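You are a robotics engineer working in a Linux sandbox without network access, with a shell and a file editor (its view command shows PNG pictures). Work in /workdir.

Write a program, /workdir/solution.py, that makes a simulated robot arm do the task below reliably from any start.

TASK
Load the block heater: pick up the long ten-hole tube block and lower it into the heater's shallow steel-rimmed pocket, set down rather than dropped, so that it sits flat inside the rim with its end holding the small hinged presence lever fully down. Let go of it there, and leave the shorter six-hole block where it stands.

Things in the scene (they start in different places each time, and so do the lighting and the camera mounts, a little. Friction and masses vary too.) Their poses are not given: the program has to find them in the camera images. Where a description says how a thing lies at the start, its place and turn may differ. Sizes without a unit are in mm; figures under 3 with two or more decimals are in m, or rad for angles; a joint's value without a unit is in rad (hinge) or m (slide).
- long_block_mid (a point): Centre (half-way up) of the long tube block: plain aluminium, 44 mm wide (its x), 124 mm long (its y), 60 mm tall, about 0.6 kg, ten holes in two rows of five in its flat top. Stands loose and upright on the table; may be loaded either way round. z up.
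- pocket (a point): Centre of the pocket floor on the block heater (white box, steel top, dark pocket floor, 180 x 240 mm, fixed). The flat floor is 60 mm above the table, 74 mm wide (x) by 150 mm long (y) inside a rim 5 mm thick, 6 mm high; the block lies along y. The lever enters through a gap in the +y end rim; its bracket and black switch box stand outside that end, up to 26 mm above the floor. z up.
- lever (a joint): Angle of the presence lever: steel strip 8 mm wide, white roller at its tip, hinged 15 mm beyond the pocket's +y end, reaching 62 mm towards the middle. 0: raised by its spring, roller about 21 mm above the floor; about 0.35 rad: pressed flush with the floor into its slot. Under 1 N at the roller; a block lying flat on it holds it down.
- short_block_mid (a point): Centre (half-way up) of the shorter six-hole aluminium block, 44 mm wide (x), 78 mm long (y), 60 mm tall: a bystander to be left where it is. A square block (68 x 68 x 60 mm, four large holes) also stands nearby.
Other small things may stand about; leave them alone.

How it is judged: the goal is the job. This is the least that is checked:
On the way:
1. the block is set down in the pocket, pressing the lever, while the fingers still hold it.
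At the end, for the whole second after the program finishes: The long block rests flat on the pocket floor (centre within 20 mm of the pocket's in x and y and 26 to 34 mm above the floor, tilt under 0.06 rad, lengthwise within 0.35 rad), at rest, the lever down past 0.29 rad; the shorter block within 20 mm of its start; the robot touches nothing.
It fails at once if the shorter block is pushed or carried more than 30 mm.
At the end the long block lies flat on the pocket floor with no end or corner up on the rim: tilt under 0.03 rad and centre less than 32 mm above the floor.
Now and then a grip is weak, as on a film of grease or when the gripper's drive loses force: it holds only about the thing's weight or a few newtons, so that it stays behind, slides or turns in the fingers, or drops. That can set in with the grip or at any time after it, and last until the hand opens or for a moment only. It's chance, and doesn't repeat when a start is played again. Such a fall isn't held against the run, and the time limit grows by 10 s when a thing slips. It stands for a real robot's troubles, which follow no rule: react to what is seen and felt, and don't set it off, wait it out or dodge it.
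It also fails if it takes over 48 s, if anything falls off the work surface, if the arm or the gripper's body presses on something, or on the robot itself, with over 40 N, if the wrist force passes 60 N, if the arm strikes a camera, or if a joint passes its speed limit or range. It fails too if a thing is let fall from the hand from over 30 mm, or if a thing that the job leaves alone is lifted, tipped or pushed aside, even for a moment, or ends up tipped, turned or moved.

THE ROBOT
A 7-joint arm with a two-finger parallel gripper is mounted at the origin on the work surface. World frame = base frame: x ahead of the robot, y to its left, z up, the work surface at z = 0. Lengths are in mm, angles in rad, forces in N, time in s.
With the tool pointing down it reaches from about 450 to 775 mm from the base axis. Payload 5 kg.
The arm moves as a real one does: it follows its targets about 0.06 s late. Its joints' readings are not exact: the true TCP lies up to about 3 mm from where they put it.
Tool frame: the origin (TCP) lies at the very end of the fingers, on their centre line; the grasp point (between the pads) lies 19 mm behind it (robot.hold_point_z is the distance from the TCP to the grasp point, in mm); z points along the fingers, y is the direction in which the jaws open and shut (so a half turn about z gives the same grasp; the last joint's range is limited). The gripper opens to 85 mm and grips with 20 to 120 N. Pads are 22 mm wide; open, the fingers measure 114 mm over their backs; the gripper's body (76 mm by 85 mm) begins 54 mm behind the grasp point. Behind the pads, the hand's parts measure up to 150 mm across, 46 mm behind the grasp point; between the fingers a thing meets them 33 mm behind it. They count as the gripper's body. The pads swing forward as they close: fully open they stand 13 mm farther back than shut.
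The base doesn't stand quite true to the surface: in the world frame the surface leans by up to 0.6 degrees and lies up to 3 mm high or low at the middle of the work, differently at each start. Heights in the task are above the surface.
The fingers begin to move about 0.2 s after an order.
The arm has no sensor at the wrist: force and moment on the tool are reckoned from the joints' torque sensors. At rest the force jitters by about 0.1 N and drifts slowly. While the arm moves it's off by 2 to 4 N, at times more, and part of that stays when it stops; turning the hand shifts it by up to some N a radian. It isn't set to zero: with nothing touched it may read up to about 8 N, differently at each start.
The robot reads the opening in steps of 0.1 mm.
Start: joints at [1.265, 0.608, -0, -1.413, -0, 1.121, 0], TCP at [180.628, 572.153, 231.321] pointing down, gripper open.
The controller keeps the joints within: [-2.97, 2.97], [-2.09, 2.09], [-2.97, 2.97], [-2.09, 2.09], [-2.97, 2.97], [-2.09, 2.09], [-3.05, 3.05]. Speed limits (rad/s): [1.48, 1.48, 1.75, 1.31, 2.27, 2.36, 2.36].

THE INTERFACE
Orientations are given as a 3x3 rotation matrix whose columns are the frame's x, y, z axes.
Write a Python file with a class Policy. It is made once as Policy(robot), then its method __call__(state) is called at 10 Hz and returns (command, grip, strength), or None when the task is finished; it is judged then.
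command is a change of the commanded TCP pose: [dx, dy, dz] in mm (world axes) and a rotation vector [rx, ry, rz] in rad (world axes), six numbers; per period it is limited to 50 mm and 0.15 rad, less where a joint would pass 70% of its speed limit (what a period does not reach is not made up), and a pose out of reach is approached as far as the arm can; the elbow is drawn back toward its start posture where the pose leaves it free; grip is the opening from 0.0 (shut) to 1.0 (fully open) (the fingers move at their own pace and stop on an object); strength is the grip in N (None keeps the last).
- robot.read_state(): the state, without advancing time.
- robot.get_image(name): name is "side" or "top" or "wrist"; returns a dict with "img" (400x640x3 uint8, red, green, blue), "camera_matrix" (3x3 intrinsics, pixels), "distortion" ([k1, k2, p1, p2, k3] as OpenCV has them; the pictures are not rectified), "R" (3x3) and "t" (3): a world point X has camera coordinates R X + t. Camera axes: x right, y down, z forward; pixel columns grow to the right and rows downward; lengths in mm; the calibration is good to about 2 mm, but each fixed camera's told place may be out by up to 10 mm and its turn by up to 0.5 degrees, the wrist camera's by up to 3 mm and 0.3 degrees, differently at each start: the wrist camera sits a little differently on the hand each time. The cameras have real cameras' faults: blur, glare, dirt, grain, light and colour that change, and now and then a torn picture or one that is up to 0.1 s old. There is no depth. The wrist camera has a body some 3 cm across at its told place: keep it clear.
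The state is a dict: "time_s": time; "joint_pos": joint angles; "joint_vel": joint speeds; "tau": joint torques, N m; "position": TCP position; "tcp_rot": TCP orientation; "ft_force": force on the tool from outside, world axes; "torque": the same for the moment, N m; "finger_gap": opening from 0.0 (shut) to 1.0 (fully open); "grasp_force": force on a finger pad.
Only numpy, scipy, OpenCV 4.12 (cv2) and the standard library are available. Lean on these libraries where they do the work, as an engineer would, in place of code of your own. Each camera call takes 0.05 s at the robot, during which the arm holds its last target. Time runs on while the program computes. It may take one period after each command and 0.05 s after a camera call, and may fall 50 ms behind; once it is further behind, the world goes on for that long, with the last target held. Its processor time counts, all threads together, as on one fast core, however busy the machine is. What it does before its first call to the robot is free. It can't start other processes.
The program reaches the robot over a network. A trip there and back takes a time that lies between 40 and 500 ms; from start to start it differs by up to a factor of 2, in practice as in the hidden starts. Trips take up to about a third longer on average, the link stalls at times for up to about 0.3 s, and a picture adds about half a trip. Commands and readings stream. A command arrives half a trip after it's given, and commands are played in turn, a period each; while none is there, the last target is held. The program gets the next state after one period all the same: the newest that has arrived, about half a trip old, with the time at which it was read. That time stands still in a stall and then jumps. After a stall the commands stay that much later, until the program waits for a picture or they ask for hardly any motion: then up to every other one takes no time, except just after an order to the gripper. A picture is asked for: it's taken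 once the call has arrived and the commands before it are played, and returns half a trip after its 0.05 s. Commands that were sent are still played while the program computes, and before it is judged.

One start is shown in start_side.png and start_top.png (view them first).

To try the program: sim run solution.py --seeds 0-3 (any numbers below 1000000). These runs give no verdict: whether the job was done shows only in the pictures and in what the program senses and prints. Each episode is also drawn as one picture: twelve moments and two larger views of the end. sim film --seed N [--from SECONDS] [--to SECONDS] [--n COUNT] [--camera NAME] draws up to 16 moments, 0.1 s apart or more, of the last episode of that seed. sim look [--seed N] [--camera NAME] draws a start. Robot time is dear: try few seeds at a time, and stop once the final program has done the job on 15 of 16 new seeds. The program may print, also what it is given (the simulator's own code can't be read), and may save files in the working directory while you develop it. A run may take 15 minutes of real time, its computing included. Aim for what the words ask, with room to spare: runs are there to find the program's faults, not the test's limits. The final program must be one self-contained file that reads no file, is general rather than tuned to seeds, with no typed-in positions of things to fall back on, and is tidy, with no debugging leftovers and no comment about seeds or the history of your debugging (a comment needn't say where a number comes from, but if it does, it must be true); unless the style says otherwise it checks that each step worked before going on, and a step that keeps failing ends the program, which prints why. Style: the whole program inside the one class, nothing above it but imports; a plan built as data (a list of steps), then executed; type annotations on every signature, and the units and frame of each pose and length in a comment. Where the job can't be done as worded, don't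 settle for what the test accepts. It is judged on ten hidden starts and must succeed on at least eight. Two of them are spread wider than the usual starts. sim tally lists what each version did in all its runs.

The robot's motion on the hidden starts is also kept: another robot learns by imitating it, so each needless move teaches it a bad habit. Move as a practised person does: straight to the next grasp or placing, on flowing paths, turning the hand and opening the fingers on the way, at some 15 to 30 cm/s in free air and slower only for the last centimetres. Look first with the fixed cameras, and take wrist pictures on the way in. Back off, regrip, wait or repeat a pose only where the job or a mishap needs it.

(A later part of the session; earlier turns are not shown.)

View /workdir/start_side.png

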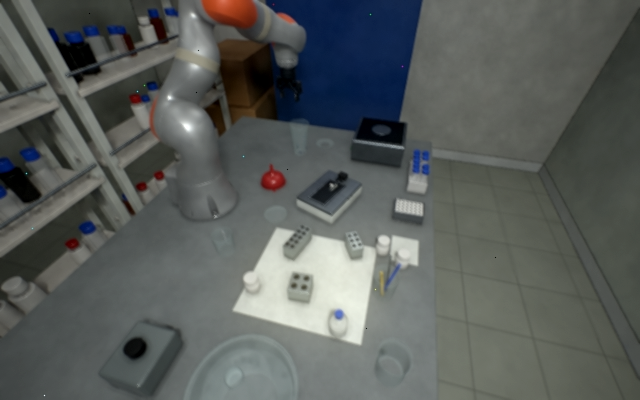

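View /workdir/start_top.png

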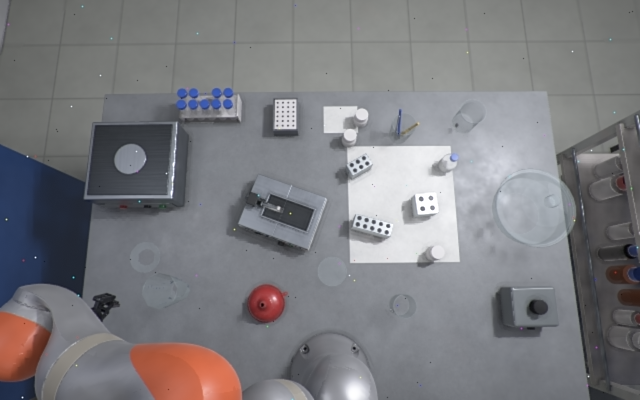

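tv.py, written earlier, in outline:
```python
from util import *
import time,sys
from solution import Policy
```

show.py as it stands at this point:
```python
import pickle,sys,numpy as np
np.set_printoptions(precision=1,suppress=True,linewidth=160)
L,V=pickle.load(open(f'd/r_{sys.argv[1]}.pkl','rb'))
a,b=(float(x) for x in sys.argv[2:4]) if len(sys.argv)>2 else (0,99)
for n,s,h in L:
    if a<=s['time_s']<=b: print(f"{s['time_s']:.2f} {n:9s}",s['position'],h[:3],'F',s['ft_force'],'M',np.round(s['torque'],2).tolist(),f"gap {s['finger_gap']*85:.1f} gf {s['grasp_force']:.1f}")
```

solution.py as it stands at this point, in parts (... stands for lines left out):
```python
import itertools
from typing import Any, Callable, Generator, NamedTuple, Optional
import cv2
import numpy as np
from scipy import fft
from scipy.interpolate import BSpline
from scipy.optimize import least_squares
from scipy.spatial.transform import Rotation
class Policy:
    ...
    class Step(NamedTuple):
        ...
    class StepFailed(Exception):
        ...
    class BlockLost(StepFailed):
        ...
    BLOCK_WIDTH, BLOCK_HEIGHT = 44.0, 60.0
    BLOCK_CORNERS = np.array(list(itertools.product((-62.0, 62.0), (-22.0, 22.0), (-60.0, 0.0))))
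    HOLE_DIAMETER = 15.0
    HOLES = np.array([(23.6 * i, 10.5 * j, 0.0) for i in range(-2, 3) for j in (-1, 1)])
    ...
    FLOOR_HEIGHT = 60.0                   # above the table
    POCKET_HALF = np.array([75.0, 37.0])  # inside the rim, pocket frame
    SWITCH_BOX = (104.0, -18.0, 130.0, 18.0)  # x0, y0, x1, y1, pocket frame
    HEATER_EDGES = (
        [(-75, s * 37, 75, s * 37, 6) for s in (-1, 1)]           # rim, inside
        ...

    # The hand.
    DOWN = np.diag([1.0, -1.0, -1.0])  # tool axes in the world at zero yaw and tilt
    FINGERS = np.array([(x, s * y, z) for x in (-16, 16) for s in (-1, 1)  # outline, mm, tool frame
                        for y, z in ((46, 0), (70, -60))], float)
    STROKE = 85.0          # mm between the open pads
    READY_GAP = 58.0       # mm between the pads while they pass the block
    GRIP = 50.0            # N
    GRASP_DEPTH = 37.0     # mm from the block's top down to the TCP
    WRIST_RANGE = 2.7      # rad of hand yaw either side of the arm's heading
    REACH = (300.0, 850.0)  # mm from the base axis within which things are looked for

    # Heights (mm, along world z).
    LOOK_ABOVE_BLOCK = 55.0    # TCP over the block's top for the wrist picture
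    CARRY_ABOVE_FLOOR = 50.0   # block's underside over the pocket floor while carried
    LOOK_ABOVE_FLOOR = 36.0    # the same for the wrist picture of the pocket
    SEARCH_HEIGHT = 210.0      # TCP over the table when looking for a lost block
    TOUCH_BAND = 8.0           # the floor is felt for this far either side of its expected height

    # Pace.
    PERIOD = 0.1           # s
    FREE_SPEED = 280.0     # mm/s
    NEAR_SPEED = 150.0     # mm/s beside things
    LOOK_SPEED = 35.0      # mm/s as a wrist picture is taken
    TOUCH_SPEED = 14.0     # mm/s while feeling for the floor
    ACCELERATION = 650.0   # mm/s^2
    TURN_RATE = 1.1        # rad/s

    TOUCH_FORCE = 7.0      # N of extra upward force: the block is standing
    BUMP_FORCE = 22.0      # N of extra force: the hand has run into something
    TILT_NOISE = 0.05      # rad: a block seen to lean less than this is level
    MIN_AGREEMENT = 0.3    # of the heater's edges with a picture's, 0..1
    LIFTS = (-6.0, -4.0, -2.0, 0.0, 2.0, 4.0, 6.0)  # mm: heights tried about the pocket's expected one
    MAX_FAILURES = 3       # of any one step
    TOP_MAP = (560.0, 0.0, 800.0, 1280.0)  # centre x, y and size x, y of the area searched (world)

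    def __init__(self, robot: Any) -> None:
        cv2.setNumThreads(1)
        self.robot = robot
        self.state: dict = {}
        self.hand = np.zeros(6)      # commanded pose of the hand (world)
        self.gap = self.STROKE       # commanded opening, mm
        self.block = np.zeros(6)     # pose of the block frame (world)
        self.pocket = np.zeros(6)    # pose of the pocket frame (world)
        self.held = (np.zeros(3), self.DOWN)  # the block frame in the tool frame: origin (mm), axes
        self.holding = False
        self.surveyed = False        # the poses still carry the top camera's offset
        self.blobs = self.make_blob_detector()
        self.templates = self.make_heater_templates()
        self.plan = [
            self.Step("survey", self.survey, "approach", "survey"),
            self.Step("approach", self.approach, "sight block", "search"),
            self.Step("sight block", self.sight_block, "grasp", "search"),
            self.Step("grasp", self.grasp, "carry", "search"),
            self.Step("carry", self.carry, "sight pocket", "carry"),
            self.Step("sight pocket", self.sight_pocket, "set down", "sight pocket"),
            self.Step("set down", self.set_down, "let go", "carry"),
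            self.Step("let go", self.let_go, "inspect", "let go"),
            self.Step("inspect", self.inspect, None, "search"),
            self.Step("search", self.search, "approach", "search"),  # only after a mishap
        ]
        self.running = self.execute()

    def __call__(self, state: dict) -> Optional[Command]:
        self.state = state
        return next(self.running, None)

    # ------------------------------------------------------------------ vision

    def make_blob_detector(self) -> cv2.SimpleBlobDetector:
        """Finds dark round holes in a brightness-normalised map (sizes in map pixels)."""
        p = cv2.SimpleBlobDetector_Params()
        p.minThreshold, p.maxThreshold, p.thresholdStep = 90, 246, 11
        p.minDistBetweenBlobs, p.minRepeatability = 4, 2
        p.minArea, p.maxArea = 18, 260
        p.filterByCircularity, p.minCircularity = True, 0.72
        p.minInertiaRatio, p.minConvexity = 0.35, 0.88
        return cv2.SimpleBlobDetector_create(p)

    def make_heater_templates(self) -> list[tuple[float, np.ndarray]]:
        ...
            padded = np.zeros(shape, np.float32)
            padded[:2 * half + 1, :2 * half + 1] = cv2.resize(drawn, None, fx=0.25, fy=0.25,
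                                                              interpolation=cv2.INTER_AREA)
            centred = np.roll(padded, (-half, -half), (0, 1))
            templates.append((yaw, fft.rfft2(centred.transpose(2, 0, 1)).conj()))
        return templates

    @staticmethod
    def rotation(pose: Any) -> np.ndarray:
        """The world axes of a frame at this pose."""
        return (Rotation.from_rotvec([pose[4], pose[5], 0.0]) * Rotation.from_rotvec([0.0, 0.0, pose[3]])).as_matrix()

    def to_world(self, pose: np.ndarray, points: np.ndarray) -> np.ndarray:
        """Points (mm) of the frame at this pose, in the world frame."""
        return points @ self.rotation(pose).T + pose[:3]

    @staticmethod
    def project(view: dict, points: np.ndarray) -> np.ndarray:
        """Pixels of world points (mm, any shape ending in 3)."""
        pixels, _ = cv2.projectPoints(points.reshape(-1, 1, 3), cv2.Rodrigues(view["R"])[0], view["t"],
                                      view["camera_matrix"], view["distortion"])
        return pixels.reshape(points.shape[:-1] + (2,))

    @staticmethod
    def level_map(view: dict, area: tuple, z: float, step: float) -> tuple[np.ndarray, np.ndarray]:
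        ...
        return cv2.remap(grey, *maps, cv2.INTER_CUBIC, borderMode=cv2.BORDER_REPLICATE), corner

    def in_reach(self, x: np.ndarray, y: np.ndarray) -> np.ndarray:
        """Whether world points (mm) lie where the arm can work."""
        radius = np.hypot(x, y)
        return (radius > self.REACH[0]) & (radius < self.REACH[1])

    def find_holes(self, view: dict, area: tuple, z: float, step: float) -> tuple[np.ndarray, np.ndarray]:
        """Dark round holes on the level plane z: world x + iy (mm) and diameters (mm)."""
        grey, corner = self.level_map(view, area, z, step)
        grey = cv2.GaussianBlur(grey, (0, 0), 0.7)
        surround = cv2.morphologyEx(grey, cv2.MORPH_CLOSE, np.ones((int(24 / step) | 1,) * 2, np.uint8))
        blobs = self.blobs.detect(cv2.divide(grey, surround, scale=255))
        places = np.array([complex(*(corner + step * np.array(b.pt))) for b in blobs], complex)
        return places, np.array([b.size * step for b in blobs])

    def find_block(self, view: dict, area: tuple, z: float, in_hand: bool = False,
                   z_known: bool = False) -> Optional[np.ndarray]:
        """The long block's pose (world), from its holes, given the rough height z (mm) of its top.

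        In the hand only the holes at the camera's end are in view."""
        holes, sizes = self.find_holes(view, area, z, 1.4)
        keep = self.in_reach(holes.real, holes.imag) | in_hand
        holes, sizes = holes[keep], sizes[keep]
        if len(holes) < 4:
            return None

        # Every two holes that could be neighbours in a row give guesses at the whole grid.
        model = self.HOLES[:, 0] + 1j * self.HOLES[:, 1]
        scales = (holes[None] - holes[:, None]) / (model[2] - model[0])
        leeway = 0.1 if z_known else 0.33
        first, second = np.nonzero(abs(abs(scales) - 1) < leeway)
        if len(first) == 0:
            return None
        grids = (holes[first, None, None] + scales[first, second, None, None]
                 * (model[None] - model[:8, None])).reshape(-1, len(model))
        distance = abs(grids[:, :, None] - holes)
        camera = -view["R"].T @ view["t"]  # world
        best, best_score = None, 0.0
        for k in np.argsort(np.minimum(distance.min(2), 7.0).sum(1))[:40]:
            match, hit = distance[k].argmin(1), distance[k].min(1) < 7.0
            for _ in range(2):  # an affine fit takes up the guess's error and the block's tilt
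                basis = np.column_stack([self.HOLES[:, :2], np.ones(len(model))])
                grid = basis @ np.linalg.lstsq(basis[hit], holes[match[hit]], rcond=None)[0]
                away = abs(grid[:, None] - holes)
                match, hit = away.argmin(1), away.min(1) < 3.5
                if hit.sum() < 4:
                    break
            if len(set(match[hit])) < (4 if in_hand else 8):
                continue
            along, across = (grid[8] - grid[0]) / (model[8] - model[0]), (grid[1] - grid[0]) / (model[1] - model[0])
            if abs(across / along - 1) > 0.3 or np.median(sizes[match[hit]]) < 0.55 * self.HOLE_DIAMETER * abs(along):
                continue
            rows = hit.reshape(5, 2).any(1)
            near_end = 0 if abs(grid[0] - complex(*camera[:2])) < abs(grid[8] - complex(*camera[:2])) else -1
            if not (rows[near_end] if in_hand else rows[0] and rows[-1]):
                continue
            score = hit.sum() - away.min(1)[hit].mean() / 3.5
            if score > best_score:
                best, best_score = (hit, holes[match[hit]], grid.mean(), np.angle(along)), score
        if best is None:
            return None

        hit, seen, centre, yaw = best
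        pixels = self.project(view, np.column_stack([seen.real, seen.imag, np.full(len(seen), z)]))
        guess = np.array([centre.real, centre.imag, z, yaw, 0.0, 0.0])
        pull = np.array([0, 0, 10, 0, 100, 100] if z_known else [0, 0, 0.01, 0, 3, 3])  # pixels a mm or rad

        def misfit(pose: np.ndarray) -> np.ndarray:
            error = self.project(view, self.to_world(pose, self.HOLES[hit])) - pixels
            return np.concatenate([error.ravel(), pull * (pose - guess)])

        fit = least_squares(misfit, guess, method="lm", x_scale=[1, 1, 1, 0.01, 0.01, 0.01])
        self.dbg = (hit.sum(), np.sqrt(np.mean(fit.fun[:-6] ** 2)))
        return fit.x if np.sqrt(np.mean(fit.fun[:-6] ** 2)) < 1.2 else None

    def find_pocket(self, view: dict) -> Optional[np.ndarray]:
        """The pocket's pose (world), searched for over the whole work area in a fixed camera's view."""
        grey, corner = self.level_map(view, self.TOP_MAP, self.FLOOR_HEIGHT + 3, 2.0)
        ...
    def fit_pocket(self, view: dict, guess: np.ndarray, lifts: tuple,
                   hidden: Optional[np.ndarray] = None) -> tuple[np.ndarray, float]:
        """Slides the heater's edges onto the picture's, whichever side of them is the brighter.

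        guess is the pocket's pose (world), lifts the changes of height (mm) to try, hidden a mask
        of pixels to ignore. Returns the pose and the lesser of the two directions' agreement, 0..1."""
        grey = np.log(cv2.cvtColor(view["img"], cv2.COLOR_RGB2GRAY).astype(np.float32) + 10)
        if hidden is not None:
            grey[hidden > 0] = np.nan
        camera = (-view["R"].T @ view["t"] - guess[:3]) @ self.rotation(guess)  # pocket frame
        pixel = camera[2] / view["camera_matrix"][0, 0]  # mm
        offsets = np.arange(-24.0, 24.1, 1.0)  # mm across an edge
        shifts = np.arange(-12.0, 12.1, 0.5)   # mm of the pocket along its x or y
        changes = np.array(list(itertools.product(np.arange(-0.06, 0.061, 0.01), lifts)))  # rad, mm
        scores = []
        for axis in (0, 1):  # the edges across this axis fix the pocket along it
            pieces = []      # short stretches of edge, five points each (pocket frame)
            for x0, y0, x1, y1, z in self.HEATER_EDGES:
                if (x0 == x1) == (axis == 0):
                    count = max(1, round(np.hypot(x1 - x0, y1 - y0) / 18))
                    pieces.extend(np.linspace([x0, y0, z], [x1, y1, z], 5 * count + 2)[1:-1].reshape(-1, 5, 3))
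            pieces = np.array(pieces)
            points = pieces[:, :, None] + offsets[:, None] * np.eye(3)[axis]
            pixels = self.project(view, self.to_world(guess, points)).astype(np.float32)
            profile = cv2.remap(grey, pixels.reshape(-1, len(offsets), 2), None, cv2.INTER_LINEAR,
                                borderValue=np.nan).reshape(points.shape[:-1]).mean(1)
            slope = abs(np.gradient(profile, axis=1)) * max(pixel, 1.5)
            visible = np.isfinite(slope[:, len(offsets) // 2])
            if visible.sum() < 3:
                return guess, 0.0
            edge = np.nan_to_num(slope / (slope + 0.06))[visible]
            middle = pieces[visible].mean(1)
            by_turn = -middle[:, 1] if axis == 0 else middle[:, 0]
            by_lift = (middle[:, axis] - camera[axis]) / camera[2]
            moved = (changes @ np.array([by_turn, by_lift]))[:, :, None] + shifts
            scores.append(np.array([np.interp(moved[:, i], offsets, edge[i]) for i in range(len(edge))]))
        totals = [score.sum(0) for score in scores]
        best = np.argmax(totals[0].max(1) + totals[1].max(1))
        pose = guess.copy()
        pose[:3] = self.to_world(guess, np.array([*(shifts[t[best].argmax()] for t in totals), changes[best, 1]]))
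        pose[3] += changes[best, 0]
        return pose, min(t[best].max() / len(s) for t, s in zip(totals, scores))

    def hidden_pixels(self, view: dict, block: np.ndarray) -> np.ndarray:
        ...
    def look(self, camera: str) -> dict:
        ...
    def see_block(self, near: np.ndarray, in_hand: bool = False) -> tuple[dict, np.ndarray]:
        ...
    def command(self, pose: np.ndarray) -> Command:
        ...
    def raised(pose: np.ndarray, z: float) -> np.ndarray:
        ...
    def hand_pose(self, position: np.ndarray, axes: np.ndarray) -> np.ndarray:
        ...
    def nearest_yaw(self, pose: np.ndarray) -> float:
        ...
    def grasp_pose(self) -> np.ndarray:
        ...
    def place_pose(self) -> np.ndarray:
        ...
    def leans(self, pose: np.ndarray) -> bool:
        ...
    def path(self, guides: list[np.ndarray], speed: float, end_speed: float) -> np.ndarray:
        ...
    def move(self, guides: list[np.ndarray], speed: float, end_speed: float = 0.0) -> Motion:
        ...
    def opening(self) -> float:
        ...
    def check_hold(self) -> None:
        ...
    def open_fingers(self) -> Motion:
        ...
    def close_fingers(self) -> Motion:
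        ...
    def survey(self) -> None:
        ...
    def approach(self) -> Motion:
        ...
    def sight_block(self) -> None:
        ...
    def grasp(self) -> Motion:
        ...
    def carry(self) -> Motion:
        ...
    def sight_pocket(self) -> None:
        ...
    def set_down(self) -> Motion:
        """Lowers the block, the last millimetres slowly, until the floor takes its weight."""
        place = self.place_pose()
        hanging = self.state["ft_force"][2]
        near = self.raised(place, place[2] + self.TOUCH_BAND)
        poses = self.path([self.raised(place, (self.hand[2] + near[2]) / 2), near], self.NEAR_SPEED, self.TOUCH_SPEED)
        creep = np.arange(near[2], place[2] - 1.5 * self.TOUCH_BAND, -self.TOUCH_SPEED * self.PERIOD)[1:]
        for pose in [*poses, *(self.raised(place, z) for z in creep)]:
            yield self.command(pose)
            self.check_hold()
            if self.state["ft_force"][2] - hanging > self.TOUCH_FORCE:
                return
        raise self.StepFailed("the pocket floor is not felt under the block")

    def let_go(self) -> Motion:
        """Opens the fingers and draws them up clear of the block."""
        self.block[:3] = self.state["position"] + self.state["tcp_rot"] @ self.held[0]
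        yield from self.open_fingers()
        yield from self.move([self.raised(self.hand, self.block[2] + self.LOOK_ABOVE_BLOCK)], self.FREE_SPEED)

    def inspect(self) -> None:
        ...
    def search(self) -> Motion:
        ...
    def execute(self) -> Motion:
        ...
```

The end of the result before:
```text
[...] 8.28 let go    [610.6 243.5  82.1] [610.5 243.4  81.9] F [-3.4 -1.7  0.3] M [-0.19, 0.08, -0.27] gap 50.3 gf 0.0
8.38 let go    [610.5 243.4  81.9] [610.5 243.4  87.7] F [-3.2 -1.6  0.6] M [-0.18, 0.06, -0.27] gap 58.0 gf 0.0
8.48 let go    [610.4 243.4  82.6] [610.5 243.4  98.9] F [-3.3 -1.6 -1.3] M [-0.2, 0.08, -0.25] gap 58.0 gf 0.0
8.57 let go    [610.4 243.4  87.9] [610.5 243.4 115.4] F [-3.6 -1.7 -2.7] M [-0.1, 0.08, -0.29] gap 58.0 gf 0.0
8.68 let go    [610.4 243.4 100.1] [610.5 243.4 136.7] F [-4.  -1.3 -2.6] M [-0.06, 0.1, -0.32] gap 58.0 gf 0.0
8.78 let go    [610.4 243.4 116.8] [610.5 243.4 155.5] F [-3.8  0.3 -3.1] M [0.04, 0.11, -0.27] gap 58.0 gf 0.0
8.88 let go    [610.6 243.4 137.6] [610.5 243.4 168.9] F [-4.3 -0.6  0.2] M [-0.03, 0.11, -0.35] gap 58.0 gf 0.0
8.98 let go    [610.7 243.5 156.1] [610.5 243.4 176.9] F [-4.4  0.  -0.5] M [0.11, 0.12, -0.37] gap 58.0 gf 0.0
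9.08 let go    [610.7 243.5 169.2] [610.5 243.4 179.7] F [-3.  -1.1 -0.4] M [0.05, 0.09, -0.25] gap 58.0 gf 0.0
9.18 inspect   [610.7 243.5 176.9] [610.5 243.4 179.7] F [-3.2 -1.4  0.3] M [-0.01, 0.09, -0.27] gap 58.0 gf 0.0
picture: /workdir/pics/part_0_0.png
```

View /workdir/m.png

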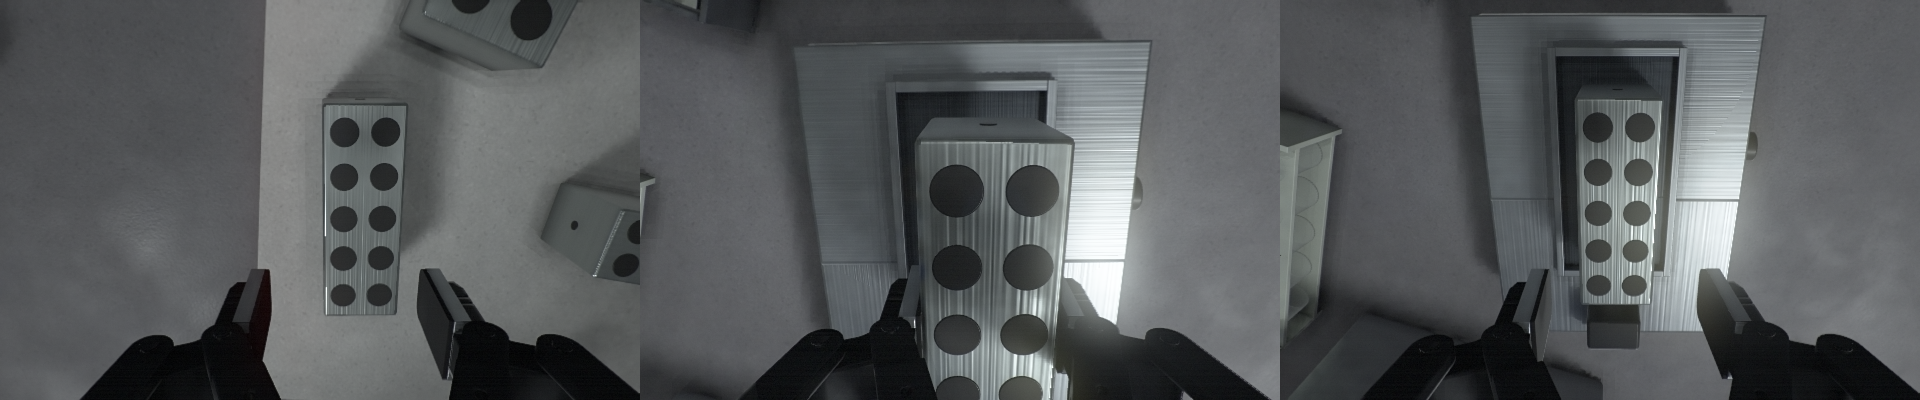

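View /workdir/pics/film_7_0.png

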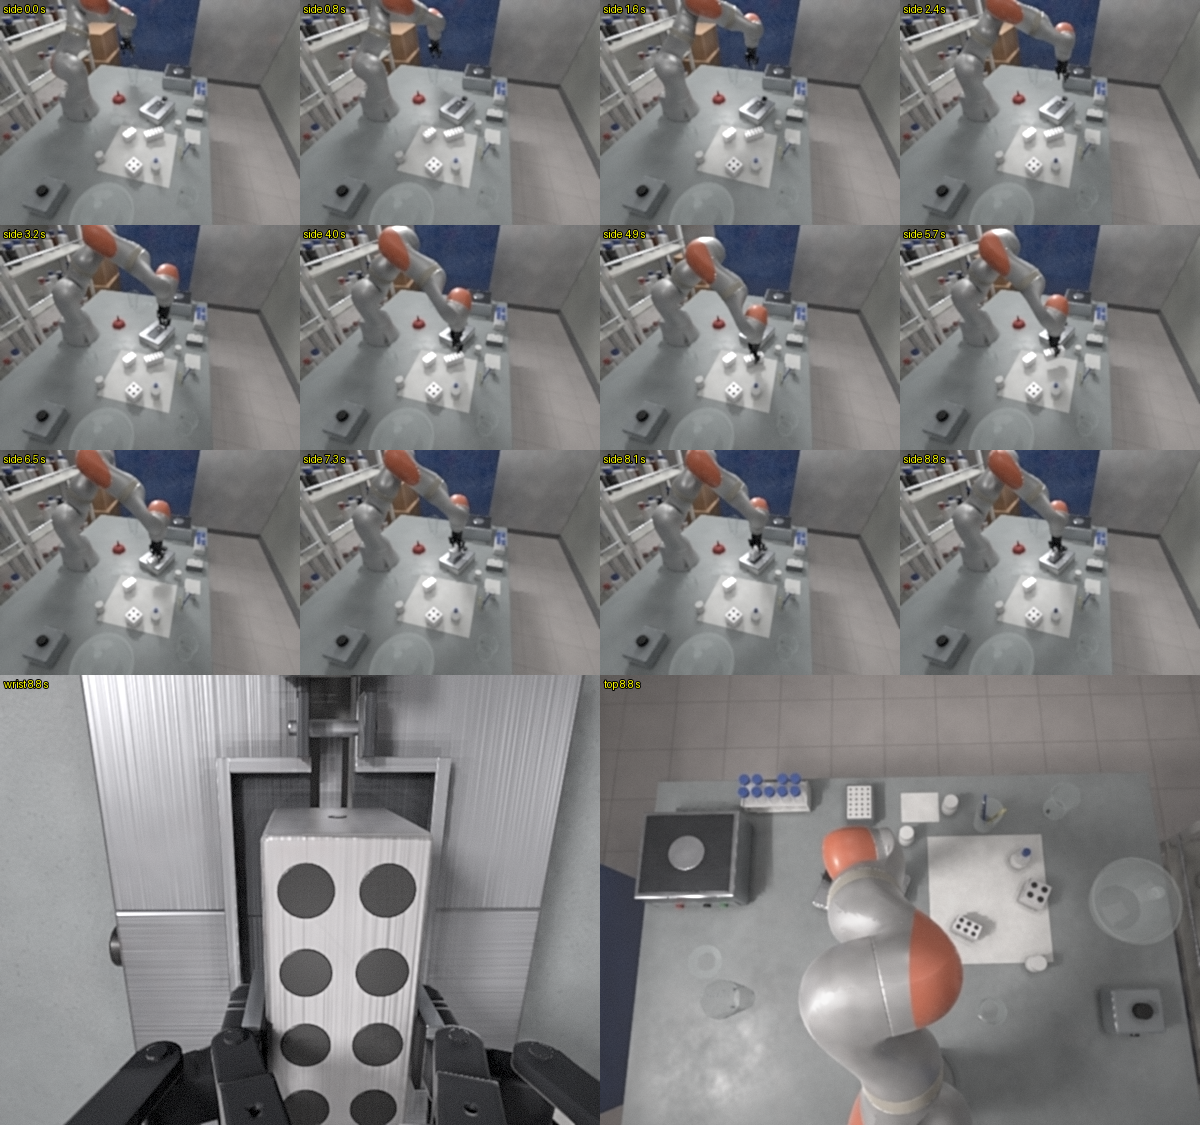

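```bash
cd /workdir; python - <<'E'
s=open('solution.py').read()
def rep(a,b):
    global s
    assert a in s,a
    s=s.replace(a,b)
rep('''    def make_blob_detector(self) -> cv2.SimpleBlobDetector:
        """Finds dark round holes in a brightness-normalised map (sizes in map pixels)."""''','''    @staticmethod
    def make_blob_detector(step: float) -> cv2.SimpleBlobDetector:
        """Finds dark round holes in a brightness-normalised map of `step` mm a pixel."""''')
rep("p.minDistBetweenBlobs, p.minRepeatability = 4, 2","p.minDistBetweenBlobs, p.minRepeatability = 5.5 / step, 2")
rep("p.minArea, p.maxArea = 18, 260","p.minArea, p.maxArea = 35 / step ** 2, 510 / step ** 2")
rep("        self.blobs = self.make_blob_detector()\n","")
a=s.index("    def find_holes"); b=s.index("    def find_block")
s=s[:a]+'''    def find_holes(self, view: dict, area: tuple, z: float) -> tuple[np.ndarray, np.ndarray]:
        """Dark round holes wholly in view on the level plane z: world x + iy (mm) and diameters (mm)."""
        step = 0.7 if max(area[2:]) < 300 else 1.4  # mm a pixel
        grey, corner = self.level_map(view, area, z, step)
        grey = cv2.GaussianBlur(grey, (0, 0), 0.7)
        surround = cv2.morphologyEx(grey, cv2.MORPH_CLOSE, np.ones((int(24 / step) | 1,) * 2, np.uint8))
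        holes, sizes = [], []
        for blob in self.make_blob_detector(step).detect(cv2.divide(grey, surround, scale=255)):
            x, y = corner + step * np.array(blob.pt)
            rim = self.project(view, np.array([x, y, z]) + 8.5 * np.vstack([np.eye(3)[:2], -np.eye(3)[:2]]))
            if (rim > 0).all() and (rim < view["img"].shape[1::-1]).all():
                holes.append(complex(x, y))
                sizes.append(blob.size * step)
        return np.array(holes, complex), np.array(sizes)

'''+s[b:]
rep("self.find_holes(view, area, z, 1.4)","self.find_holes(view, area, z)")
rep('''        fit = least_squares(misfit, guess, method="lm", x_scale=[1, 1, 1, 0.01, 0.01, 0.01])
''','''        fit = least_squares(misfit, guess, x_scale=[1, 1, 1, 0.01, 0.01, 0.01], loss="soft_l1", f_scale=0.4,
                            ftol=1e-4, max_nfev=30)
''')
rep("[0, 0, 10, 0, 100, 100] if z_known else [0, 0, 0.01, 0, 3, 3]","[0, 0, 10, 0, 100, 100] if z_known else [0, 0, 0.01, 0, 3, 3]")
rep('''            score = hit.sum() - away''','''            if in_hand:  # the finger links cut into the two far rows
                hit &= abs(np.arange(10) // 2 - near_end % 5) < 3
            score = hit.sum() - away''')
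rep("offsets = np.arange(-24.0, 24.1, 1.0)","offsets = np.arange(-24.0, 24.1, 0.5 if pixel < 1 else 1.0)")
rep("LIFTS = (-6.0, -4.0, -2.0, 0.0, 2.0, 4.0, 6.0)","LIFTS = tuple(range(-8, 9))")
rep("GRIP = 50.0 ","GRIP = 22.0 ")
rep("TOUCH_SPEED = 14.0","TOUCH_SPEED = 7.0 ")
rep("TOUCH_BAND = 8.0           # the floor is felt for this far either side of its expected height","""TOUCH_FROM, TOUCH_TO = 5.0, -10.0  # the floor is felt for between these, about its expected height
    TOUCH_LEAD = 1.7           # the commanded TCP runs at most this far below the measured one""")
a=s.index("        near = self.raised(place"); b=s.index("    def let_go")
s=s[:a]+'''        near = self.raised(place, place[2] + self.TOUCH_FROM)
        poses = list(self.path([self.raised(place, (self.hand[2] + near[2]) / 2), near],
                               self.NEAR_SPEED, self.TOUCH_SPEED))
        deadline = self.state["time_s"] + 5.0
        while self.state["ft_force"][2] - hanging < self.TOUCH_FORCE:
            if self.hand[2] < place[2] + self.TOUCH_TO or self.state["time_s"] > deadline:
                raise self.StepFailed("the pocket floor is not felt under the block")
            z = max(self.hand[2] - self.TOUCH_SPEED * self.PERIOD, self.state["position"][2] - self.TOUCH_LEAD)
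            yield self.command(poses.pop(0) if poses else self.raised(place, min(z, self.hand[2])))
            self.check_hold()
        self.dbg6=place[2]
        self.hand_press()
        yield self.command(self.raised(self.hand, self.state["position"][2]))

'''.replace("        self.hand_press()\n","")+s[b:]
open('solution.py','w').write(s)
E
python - <<'E'
from tv import *
L,V=pickle.load(open('d/r_216281605.pkl','rb'))
for (n,v,st,h,b,p),z,ih in zip(V[1:],(60,155,120),(0,1,0)):
    t=time.time();r=P.find_block(v,(*st['position'][:2],240,240),z,bool(ih));print(n,r,P.dbg,time.time()-t)
    if n!='sight block':
        P.state=st; t=time.time(); print(P.fit_pocket(v,p,P.LIFTS,P.hidden_pixels(v,r)),time.time()-t)
E
cat >> devtail.py <<'E'
    def let_go(s):
        rows=[(st['position'][2],st['ft_force'][2]) for n,st,h in s.L[-4:]]
        print('   expected',round(s.place_pose()[2],2),'last',np.round(rows,1).tolist())
        yield from super().let_go()
E
cat solution.py devtail.py > dev.py
cat dev.py - > dev2.py <<'E'
    def set_down(s):
        yield from super().set_down()
        f0=s.L[0][1]['ft_force'][2]
        for i in range(22):
            if s.state['ft_force'][2]-f0>45: break
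            yield s.command(s.raised(s.hand,s.hand[2]-.25))
E
sim run dev2.py --seeds 2-3
```

```text
sight block [ 520.16 -132.97   58.82   -3.05   -0.      0.02] (np.int64(10), np.float64(0.07783085295223312)) 0.024226665496826172
sight pocket [613.16 232.83 158.41  -1.21  -0.01   0.04] (np.int64(5), np.float64(0.25068925159826827)) 0.021325111389160156
(array([614.91, 237.59,  57.34,   1.94,   0.  ,   0.  ]), np.float64(0.6370338235132857)) 0.029072046279907227
inspect [613.97 241.5  119.37  -1.2   -0.02   0.01] (np.int64(10), np.float64(0.09552674014247169)) 0.0214231014251709
(array([615.99, 234.8 ,  56.34,   1.94,   0.  ,   0.  ]), np.float64(0.572983115318824)) 0.025880813598632812
seed 2: ran (11.17 s, 0.13 s of it while the program computed)
  peaks (forces smoothed over 0.04 s; joint_speed as a share of its limit): {'wrist_N': 58.67, 'joint_speed': 0.37}
  printed:
    log 216406576
    [0.00] survey [180.624 572.153 231.32    1.265  -0.      0.   ]
       fit [-0.47   0.171  0.     0.02 ] 0.61
       block [ 626.889 -105.694   60.      -2.872    0.      -0.   ] pocket [508.53   89.171  60.      1.242   0.      0.   ]
    [0.11] approach [180.624 572.153 231.32    1.265  -0.      0.   ]
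    [3.84] sight block [ 626.894 -105.693  115.       0.27     0.       0.   ]
       block [ 613.078 -106.006   57.769    0.281    0.005   -0.001] pocket [494.719  88.859  57.769   1.242   0.      0.   ]
    [3.98] grasp [ 626.894 -105.693  115.       0.27     0.       0.   ]
    [5.28] carry [ 613.128 -105.815   20.769    0.281    0.       0.   ]
    [7.17] sight pocket [494.719  88.859 116.769   1.242   0.      0.   ]
       fit [ 5.505 -3.993 -1.     0.01 ] 0.54
       pocket [500.224  84.865  56.769   1.252   0.      0.   ] held [  0.043   1.189 -40.224] pitch 0.0
    [7.31] set down [494.719  88.859 116.769   1.242   0.      0.   ]
    [8.51] let go [499.082  85.198  80.539   1.252   0.      0.   ]
       expected 76.54 last [[81.9, 3.0], [81.9, 15.4], [81.8, 26.6], [81.8, 35.5]]
    [9.71] inspect [499.082  85.198 176.933   1.252   0.      0.   ]
       fit [0. 0. 0. 0.] 0.73
       in pocket [-0.255  0.032 61.407] 0.0 [ 0.008 -0.006]
    Done: the long block stands in the pocket.
seed 3: stopped at 10.35 s: the force at the wrist passed 60 N (10.35 s, 0.12 s of it while the program computed)
  peaks (forces smoothed over 0.04 s; joint_speed as a share of its limit): {'wrist_N': 60.49, 'joint_speed': 0.45}
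  printed:
    log 216406605
    [0.00] survey [180.626 572.154 231.321   1.265  -0.      0.   ]
       fit [ 1.258 -2.901  0.    -0.03 ] 0.65
       block [ 583.52  -312.268   60.       2.561   -0.      -0.   ] pocket [566.258 122.099  60.      1.628   0.      0.   ]
    [0.12] approach [180.626 572.154 231.321   1.265  -0.      0.   ]
    [4.58] sight block [ 583.521 -312.269  115.      -0.58     0.       0.   ]
       block [ 579.066 -304.305   58.083    2.569    0.011   -0.007] pocket [561.804 130.061  58.083   1.628   0.      0.   ]
    [4.74] grasp [ 583.521 -312.269  115.      -0.58     0.       0.   ]
    [6.04] carry [ 579.328 -303.908   21.086   -0.573    0.       0.   ]
    [8.54] sight pocket [561.804 130.061 117.083  -1.514   0.      0.   ]
       fit [ 1.526 -0.413 -2.     0.01 ] 0.62
       pocket [563.33  129.648  56.083   1.638   0.      0.   ] held [  1.112   0.604 -39.264] pitch 0.0
    [8.70] set down [561.804 130.061 117.083  -1.514   0.      0.   ]
    [10.25] let go [563.858 130.798  80.051  -1.504   0.      0.   ]
       expected 76.82 last [[82.0, 25.7], [82.0, 32.7], [81.9, 39.5], [81.9, 46.6]]
seed 2 drawn, picture: /workdir/pics/film_9_2.png
seed 3 drawn, picture: /workdir/pics/film_9_3.png
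2 run
```

```bash
cd /workdir; python show.py 216406576 4.9 9.2; python -c "
from tv import *
L,V=pickle.load(open('d/r_216406576.pkl','rb'))
L2,V2=pickle.load(open('d/r_216281605.pkl','rb'))
ims=[]
for vv in (V,V2):
  n,v,st,h,b,p=vv[2]
  P.state=st; r=P.find_block(v,(*st['position'][:2],240,240),155,True); q,_=P.fit_pocket(v,p,P.LIFTS,P.hidden_pixels(v,r))
  c=dict(v,camera_matrix=np.array([[2,0,.5],[0,2,.5],[0,0,1]])@v['camera_matrix'])
  ims.append(draw(cv2.resize(v['img'],None,fx=2,fy=2,interpolation=cv2.INTER_CUBIC),c,r,q))
cv2.imwrite('m.png',np.vstack(ims)[...,::-1])"
```

View /workdir/m.png

```text
4.97 grasp     [ 613.  -105.8   21. ] [ 613.1 -105.8   20.8] F [ 0.6 -1.8 -4.7] M [0.34, 0.08, 0.02] gap 58.0 gf 0.0
5.08 grasp     [ 613.1 -105.8   20.7] [ 613.1 -105.8   20.8] F [ 0.7 -1.5 -3.6] M [0.35, 0.08, 0.03] gap 58.0 gf 0.0
5.17 grasp     [ 613.1 -105.8   20.8] [ 613.1 -105.8   20.8] F [ 0.7 -1.5 -3.8] M [0.34, 0.08, 0.03] gap 53.3 gf 0.0
5.28 carry     [ 613.2 -105.8   20.9] [ 613.1 -105.8   27.3] F [-0.4 -1.4 -1.3] M [0.68, 0.34, 0.02] gap 43.5 gf 23.2
5.38 carry     [ 613.1 -105.8   21.1] [ 613.1 -105.8   40. ] F [  1.4  -1.6 -13.9] M [0.34, -0.01, 0.02] gap 43.5 gf 23.8
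5.47 carry     [ 612.7 -105.7   26.5] [ 613.1 -105.8   59. ] F [  0.2  -1.7 -15.3] M [0.43, 0.14, -0.01] gap 43.5 gf 23.8
5.58 carry     [ 612.7 -105.7   38.5] [ 613.1 -105.8   83.5] F [ -0.9  -1.2 -15.1] M [0.4, 0.09, -0.07] gap 43.5 gf 23.8
5.67 carry     [ 612.8 -105.7   56.7] [ 613.1 -105.7  104.9] F [ -0.6  -1.9 -14.8] M [0.43, 0.12, -0.04] gap 43.5 gf 23.8
5.78 carry     [ 612.9 -105.8   80.4] [ 611.4 -102.8  119.6] F [-0.6 -2.4 -9.6] M [0.42, 0.05, -0.08] gap 43.5 gf 23.8
5.88 carry     [ 612.9 -105.5  102.1] [607.9 -96.5 127.7] F [-0.4 -3.6 -7.9] M [0.29, -0.04, -0.11] gap 43.5 gf 23.8
5.97 carry     [ 611.5 -103.   117.6] [602.1 -86.8 130.8] F [-0.6 -3.1 -8.3] M [0.25, -0.05, -0.15] gap 43.5 gf 23.8
6.08 carry     [608.1 -97.1 126.5] [593.8 -71.8 130.8] F [ 0.1 -3.  -9.5] M [0.26, -0.04, -0.1] gap 43.5 gf 23.8
6.17 carry     [602.5 -87.7 130.2] [583.1 -51.3 130.8] F [  1.   -4.2 -10.3] M [0.17, 0.02, -0.05] gap 43.5 gf 23.8
6.28 carry     [594.5 -73.3 130.5] [570.8 -28.4 130.8] F [  1.8  -6.3 -12.6] M [0.24, 0.11, -0.04] gap 43.5 gf 23.8
6.38 carry     [584.1 -53.4 130.5] [557.8  -6.1 130.8] F [  0.5  -4.  -12.5] M [0.37, 0.13, -0.1] gap 43.5 gf 23.8
6.47 carry     [571.9 -30.8 130.5] [544.2  15.4 130.8] F [ -1.6  -2.2 -13. ] M [0.52, 0.17, -0.21] gap 43.5 gf 23.8
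6.58 carry     [559.   -8.4 130.5] [530.1  36.2 130.8] F [ -0.4  -2.1 -12.4] M [0.44, 0.2, -0.14] gap 43.5 gf 23.8
6.67 carry     [545.5  13.2 130.5] [516.5  55.5 130.8] F [  0.   -1.7 -12.3] M [0.37, 0.25, -0.1] gap 43.5 gf 23.8
6.78 carry     [531.5  34.  130.5] [506.2  71.  130.8] F [  0.9  -1.6 -12.3] M [0.41, 0.4, -0.07] gap 43.5 gf 23.8
6.88 carry     [517.9  53.4 130.6] [499.3  82.  128.6] F [ -0.9   0.7 -11.1] M [0.41, 0.46, -0.03] gap 43.5 gf 23.8
6.97 carry     [507.2  69.3 130.5] [495.5  87.7 122.9] F [ -1.7   0.8 -10.4] M [0.45, 0.44, -0.08] gap 43.5 gf 23.8
7.08 carry     [499.9  80.8 128.5] [494.7  88.9 116.8] F [ -1.8   0.5 -10.2] M [0.54, 0.47, -0.16] gap 43.5 gf 23.8
7.17 set down  [495.8  87.  123.4] [495.8  87.9 111.9] F [ -2.1   1.2 -10.6] M [0.4, 0.37, -0.12] gap 43.5 gf 23.8
7.41 set down  [494.5  88.8 116.3] [497.5  86.5 102.7] F [-2.  -0.5 -8. ] M [0.18, 0.21, -0.13] gap 43.5 gf 23.8
7.51 set down  [495.6  88.  112.1] [498.7  85.5  91.5] F [-2.2 -0.6 -8.9] M [0.18, 0.21, -0.13] gap 43.5 gf 23.8
7.61 set down  [497.2  86.7 103.5] [499.1  85.2  84.3] F [-1.2 -1.4 -9.6] M [0.14, 0.18, -0.14] gap 43.5 gf 23.8
7.71 set down  [498.4  85.6  92.7] [499.1  85.2  81.5] F [ -0.8  -2.1 -13.8] M [0.17, 0.31, -0.15] gap 43.5 gf 23.9
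7.81 set down  [498.7  85.2  85. ] [499.1  85.2  81.5] F [ -1.2  -1.3 -14.2] M [0.16, 0.33, -0.11] gap 43.5 gf 23.9
7.91 set down  [498.8  85.1  81.8] [499.1  85.2  81.8] F [-11.   -3.6  30.9] M [-0.07, 1.95, -0.09] gap 43.5 gf 28.7
8.01 set down  [499.1  85.2  81.9] [499.1  85.2  81.5] F [-5.3 -2.7 12.2] M [0.23, 1.16, -0.13] gap 43.5 gf 26.5
8.11 set down  [499.1  85.2  81.9] [499.1  85.2  81.3] F [-3.1 -2.3  3. ] M [0.28, 0.72, -0.12] gap 43.5 gf 25.4
8.21 set down  [499.1  85.2  81.9] [499.1  85.2  81. ] F [-6.  -2.8 15.4] M [0.2, 1.35, -0.11] gap 43.5 gf 26.8
8.31 set down  [499.1  85.2  81.8] [499.1  85.2  80.8] F [-9.2 -3.4 26.6] M [0.12, 2.0, -0.12] gap 43.5 gf 28.1
8.41 set down  [499.3  85.2  81.8] [499.1  85.2  80.5] F [-9.8 -3.8 35.5] M [0.09, 2.28, -0.13] gap 43.5 gf 29.1
8.51 let go    [499.4  85.2  81.7] [499.1  85.2  80.5] F [-11.9  -4.4  45.2] M [0.02, 2.76, -0.11] gap 43.5 gf 30.2
8.61 let go    [499.4  85.2  81.7] [499.1  85.2  80.5] F [-13.4  -4.9  53.4] M [-0.03, 3.15, -0.12] gap 43.5 gf 31.2
8.71 let go    [499.5  85.2  81.7] [499.1  85.2  80.5] F [-13.2  -4.8  52.3] M [0.0, 3.14, -0.12] gap 43.5 gf 31.1
8.81 let go    [499.4  85.2  81.1] [499.1  85.2  80.5] F [ 0.8 -1.8 -4.5] M [0.23, 0.25, -0.15] gap 48.3 gf 0.0
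8.91 let go    [499.1  85.2  80.6] [499.1  85.2  86.3] F [-0.1 -1.6 -4.6] M [0.21, 0.31, -0.13] gap 58.0 gf 0.0
9.01 let go    [499.   85.2  80.8] [499.1  85.2  97.3] F [-0.3 -1.7 -6.9] M [0.21, 0.33, -0.12] gap 58.0 gf 0.0
9.11 let go    [499.   85.2  85.8] [499.1  85.2 113.6] F [-0.5 -1.1 -7.5] M [0.21, 0.38, -0.08] gap 58.0 gf 0.0
```

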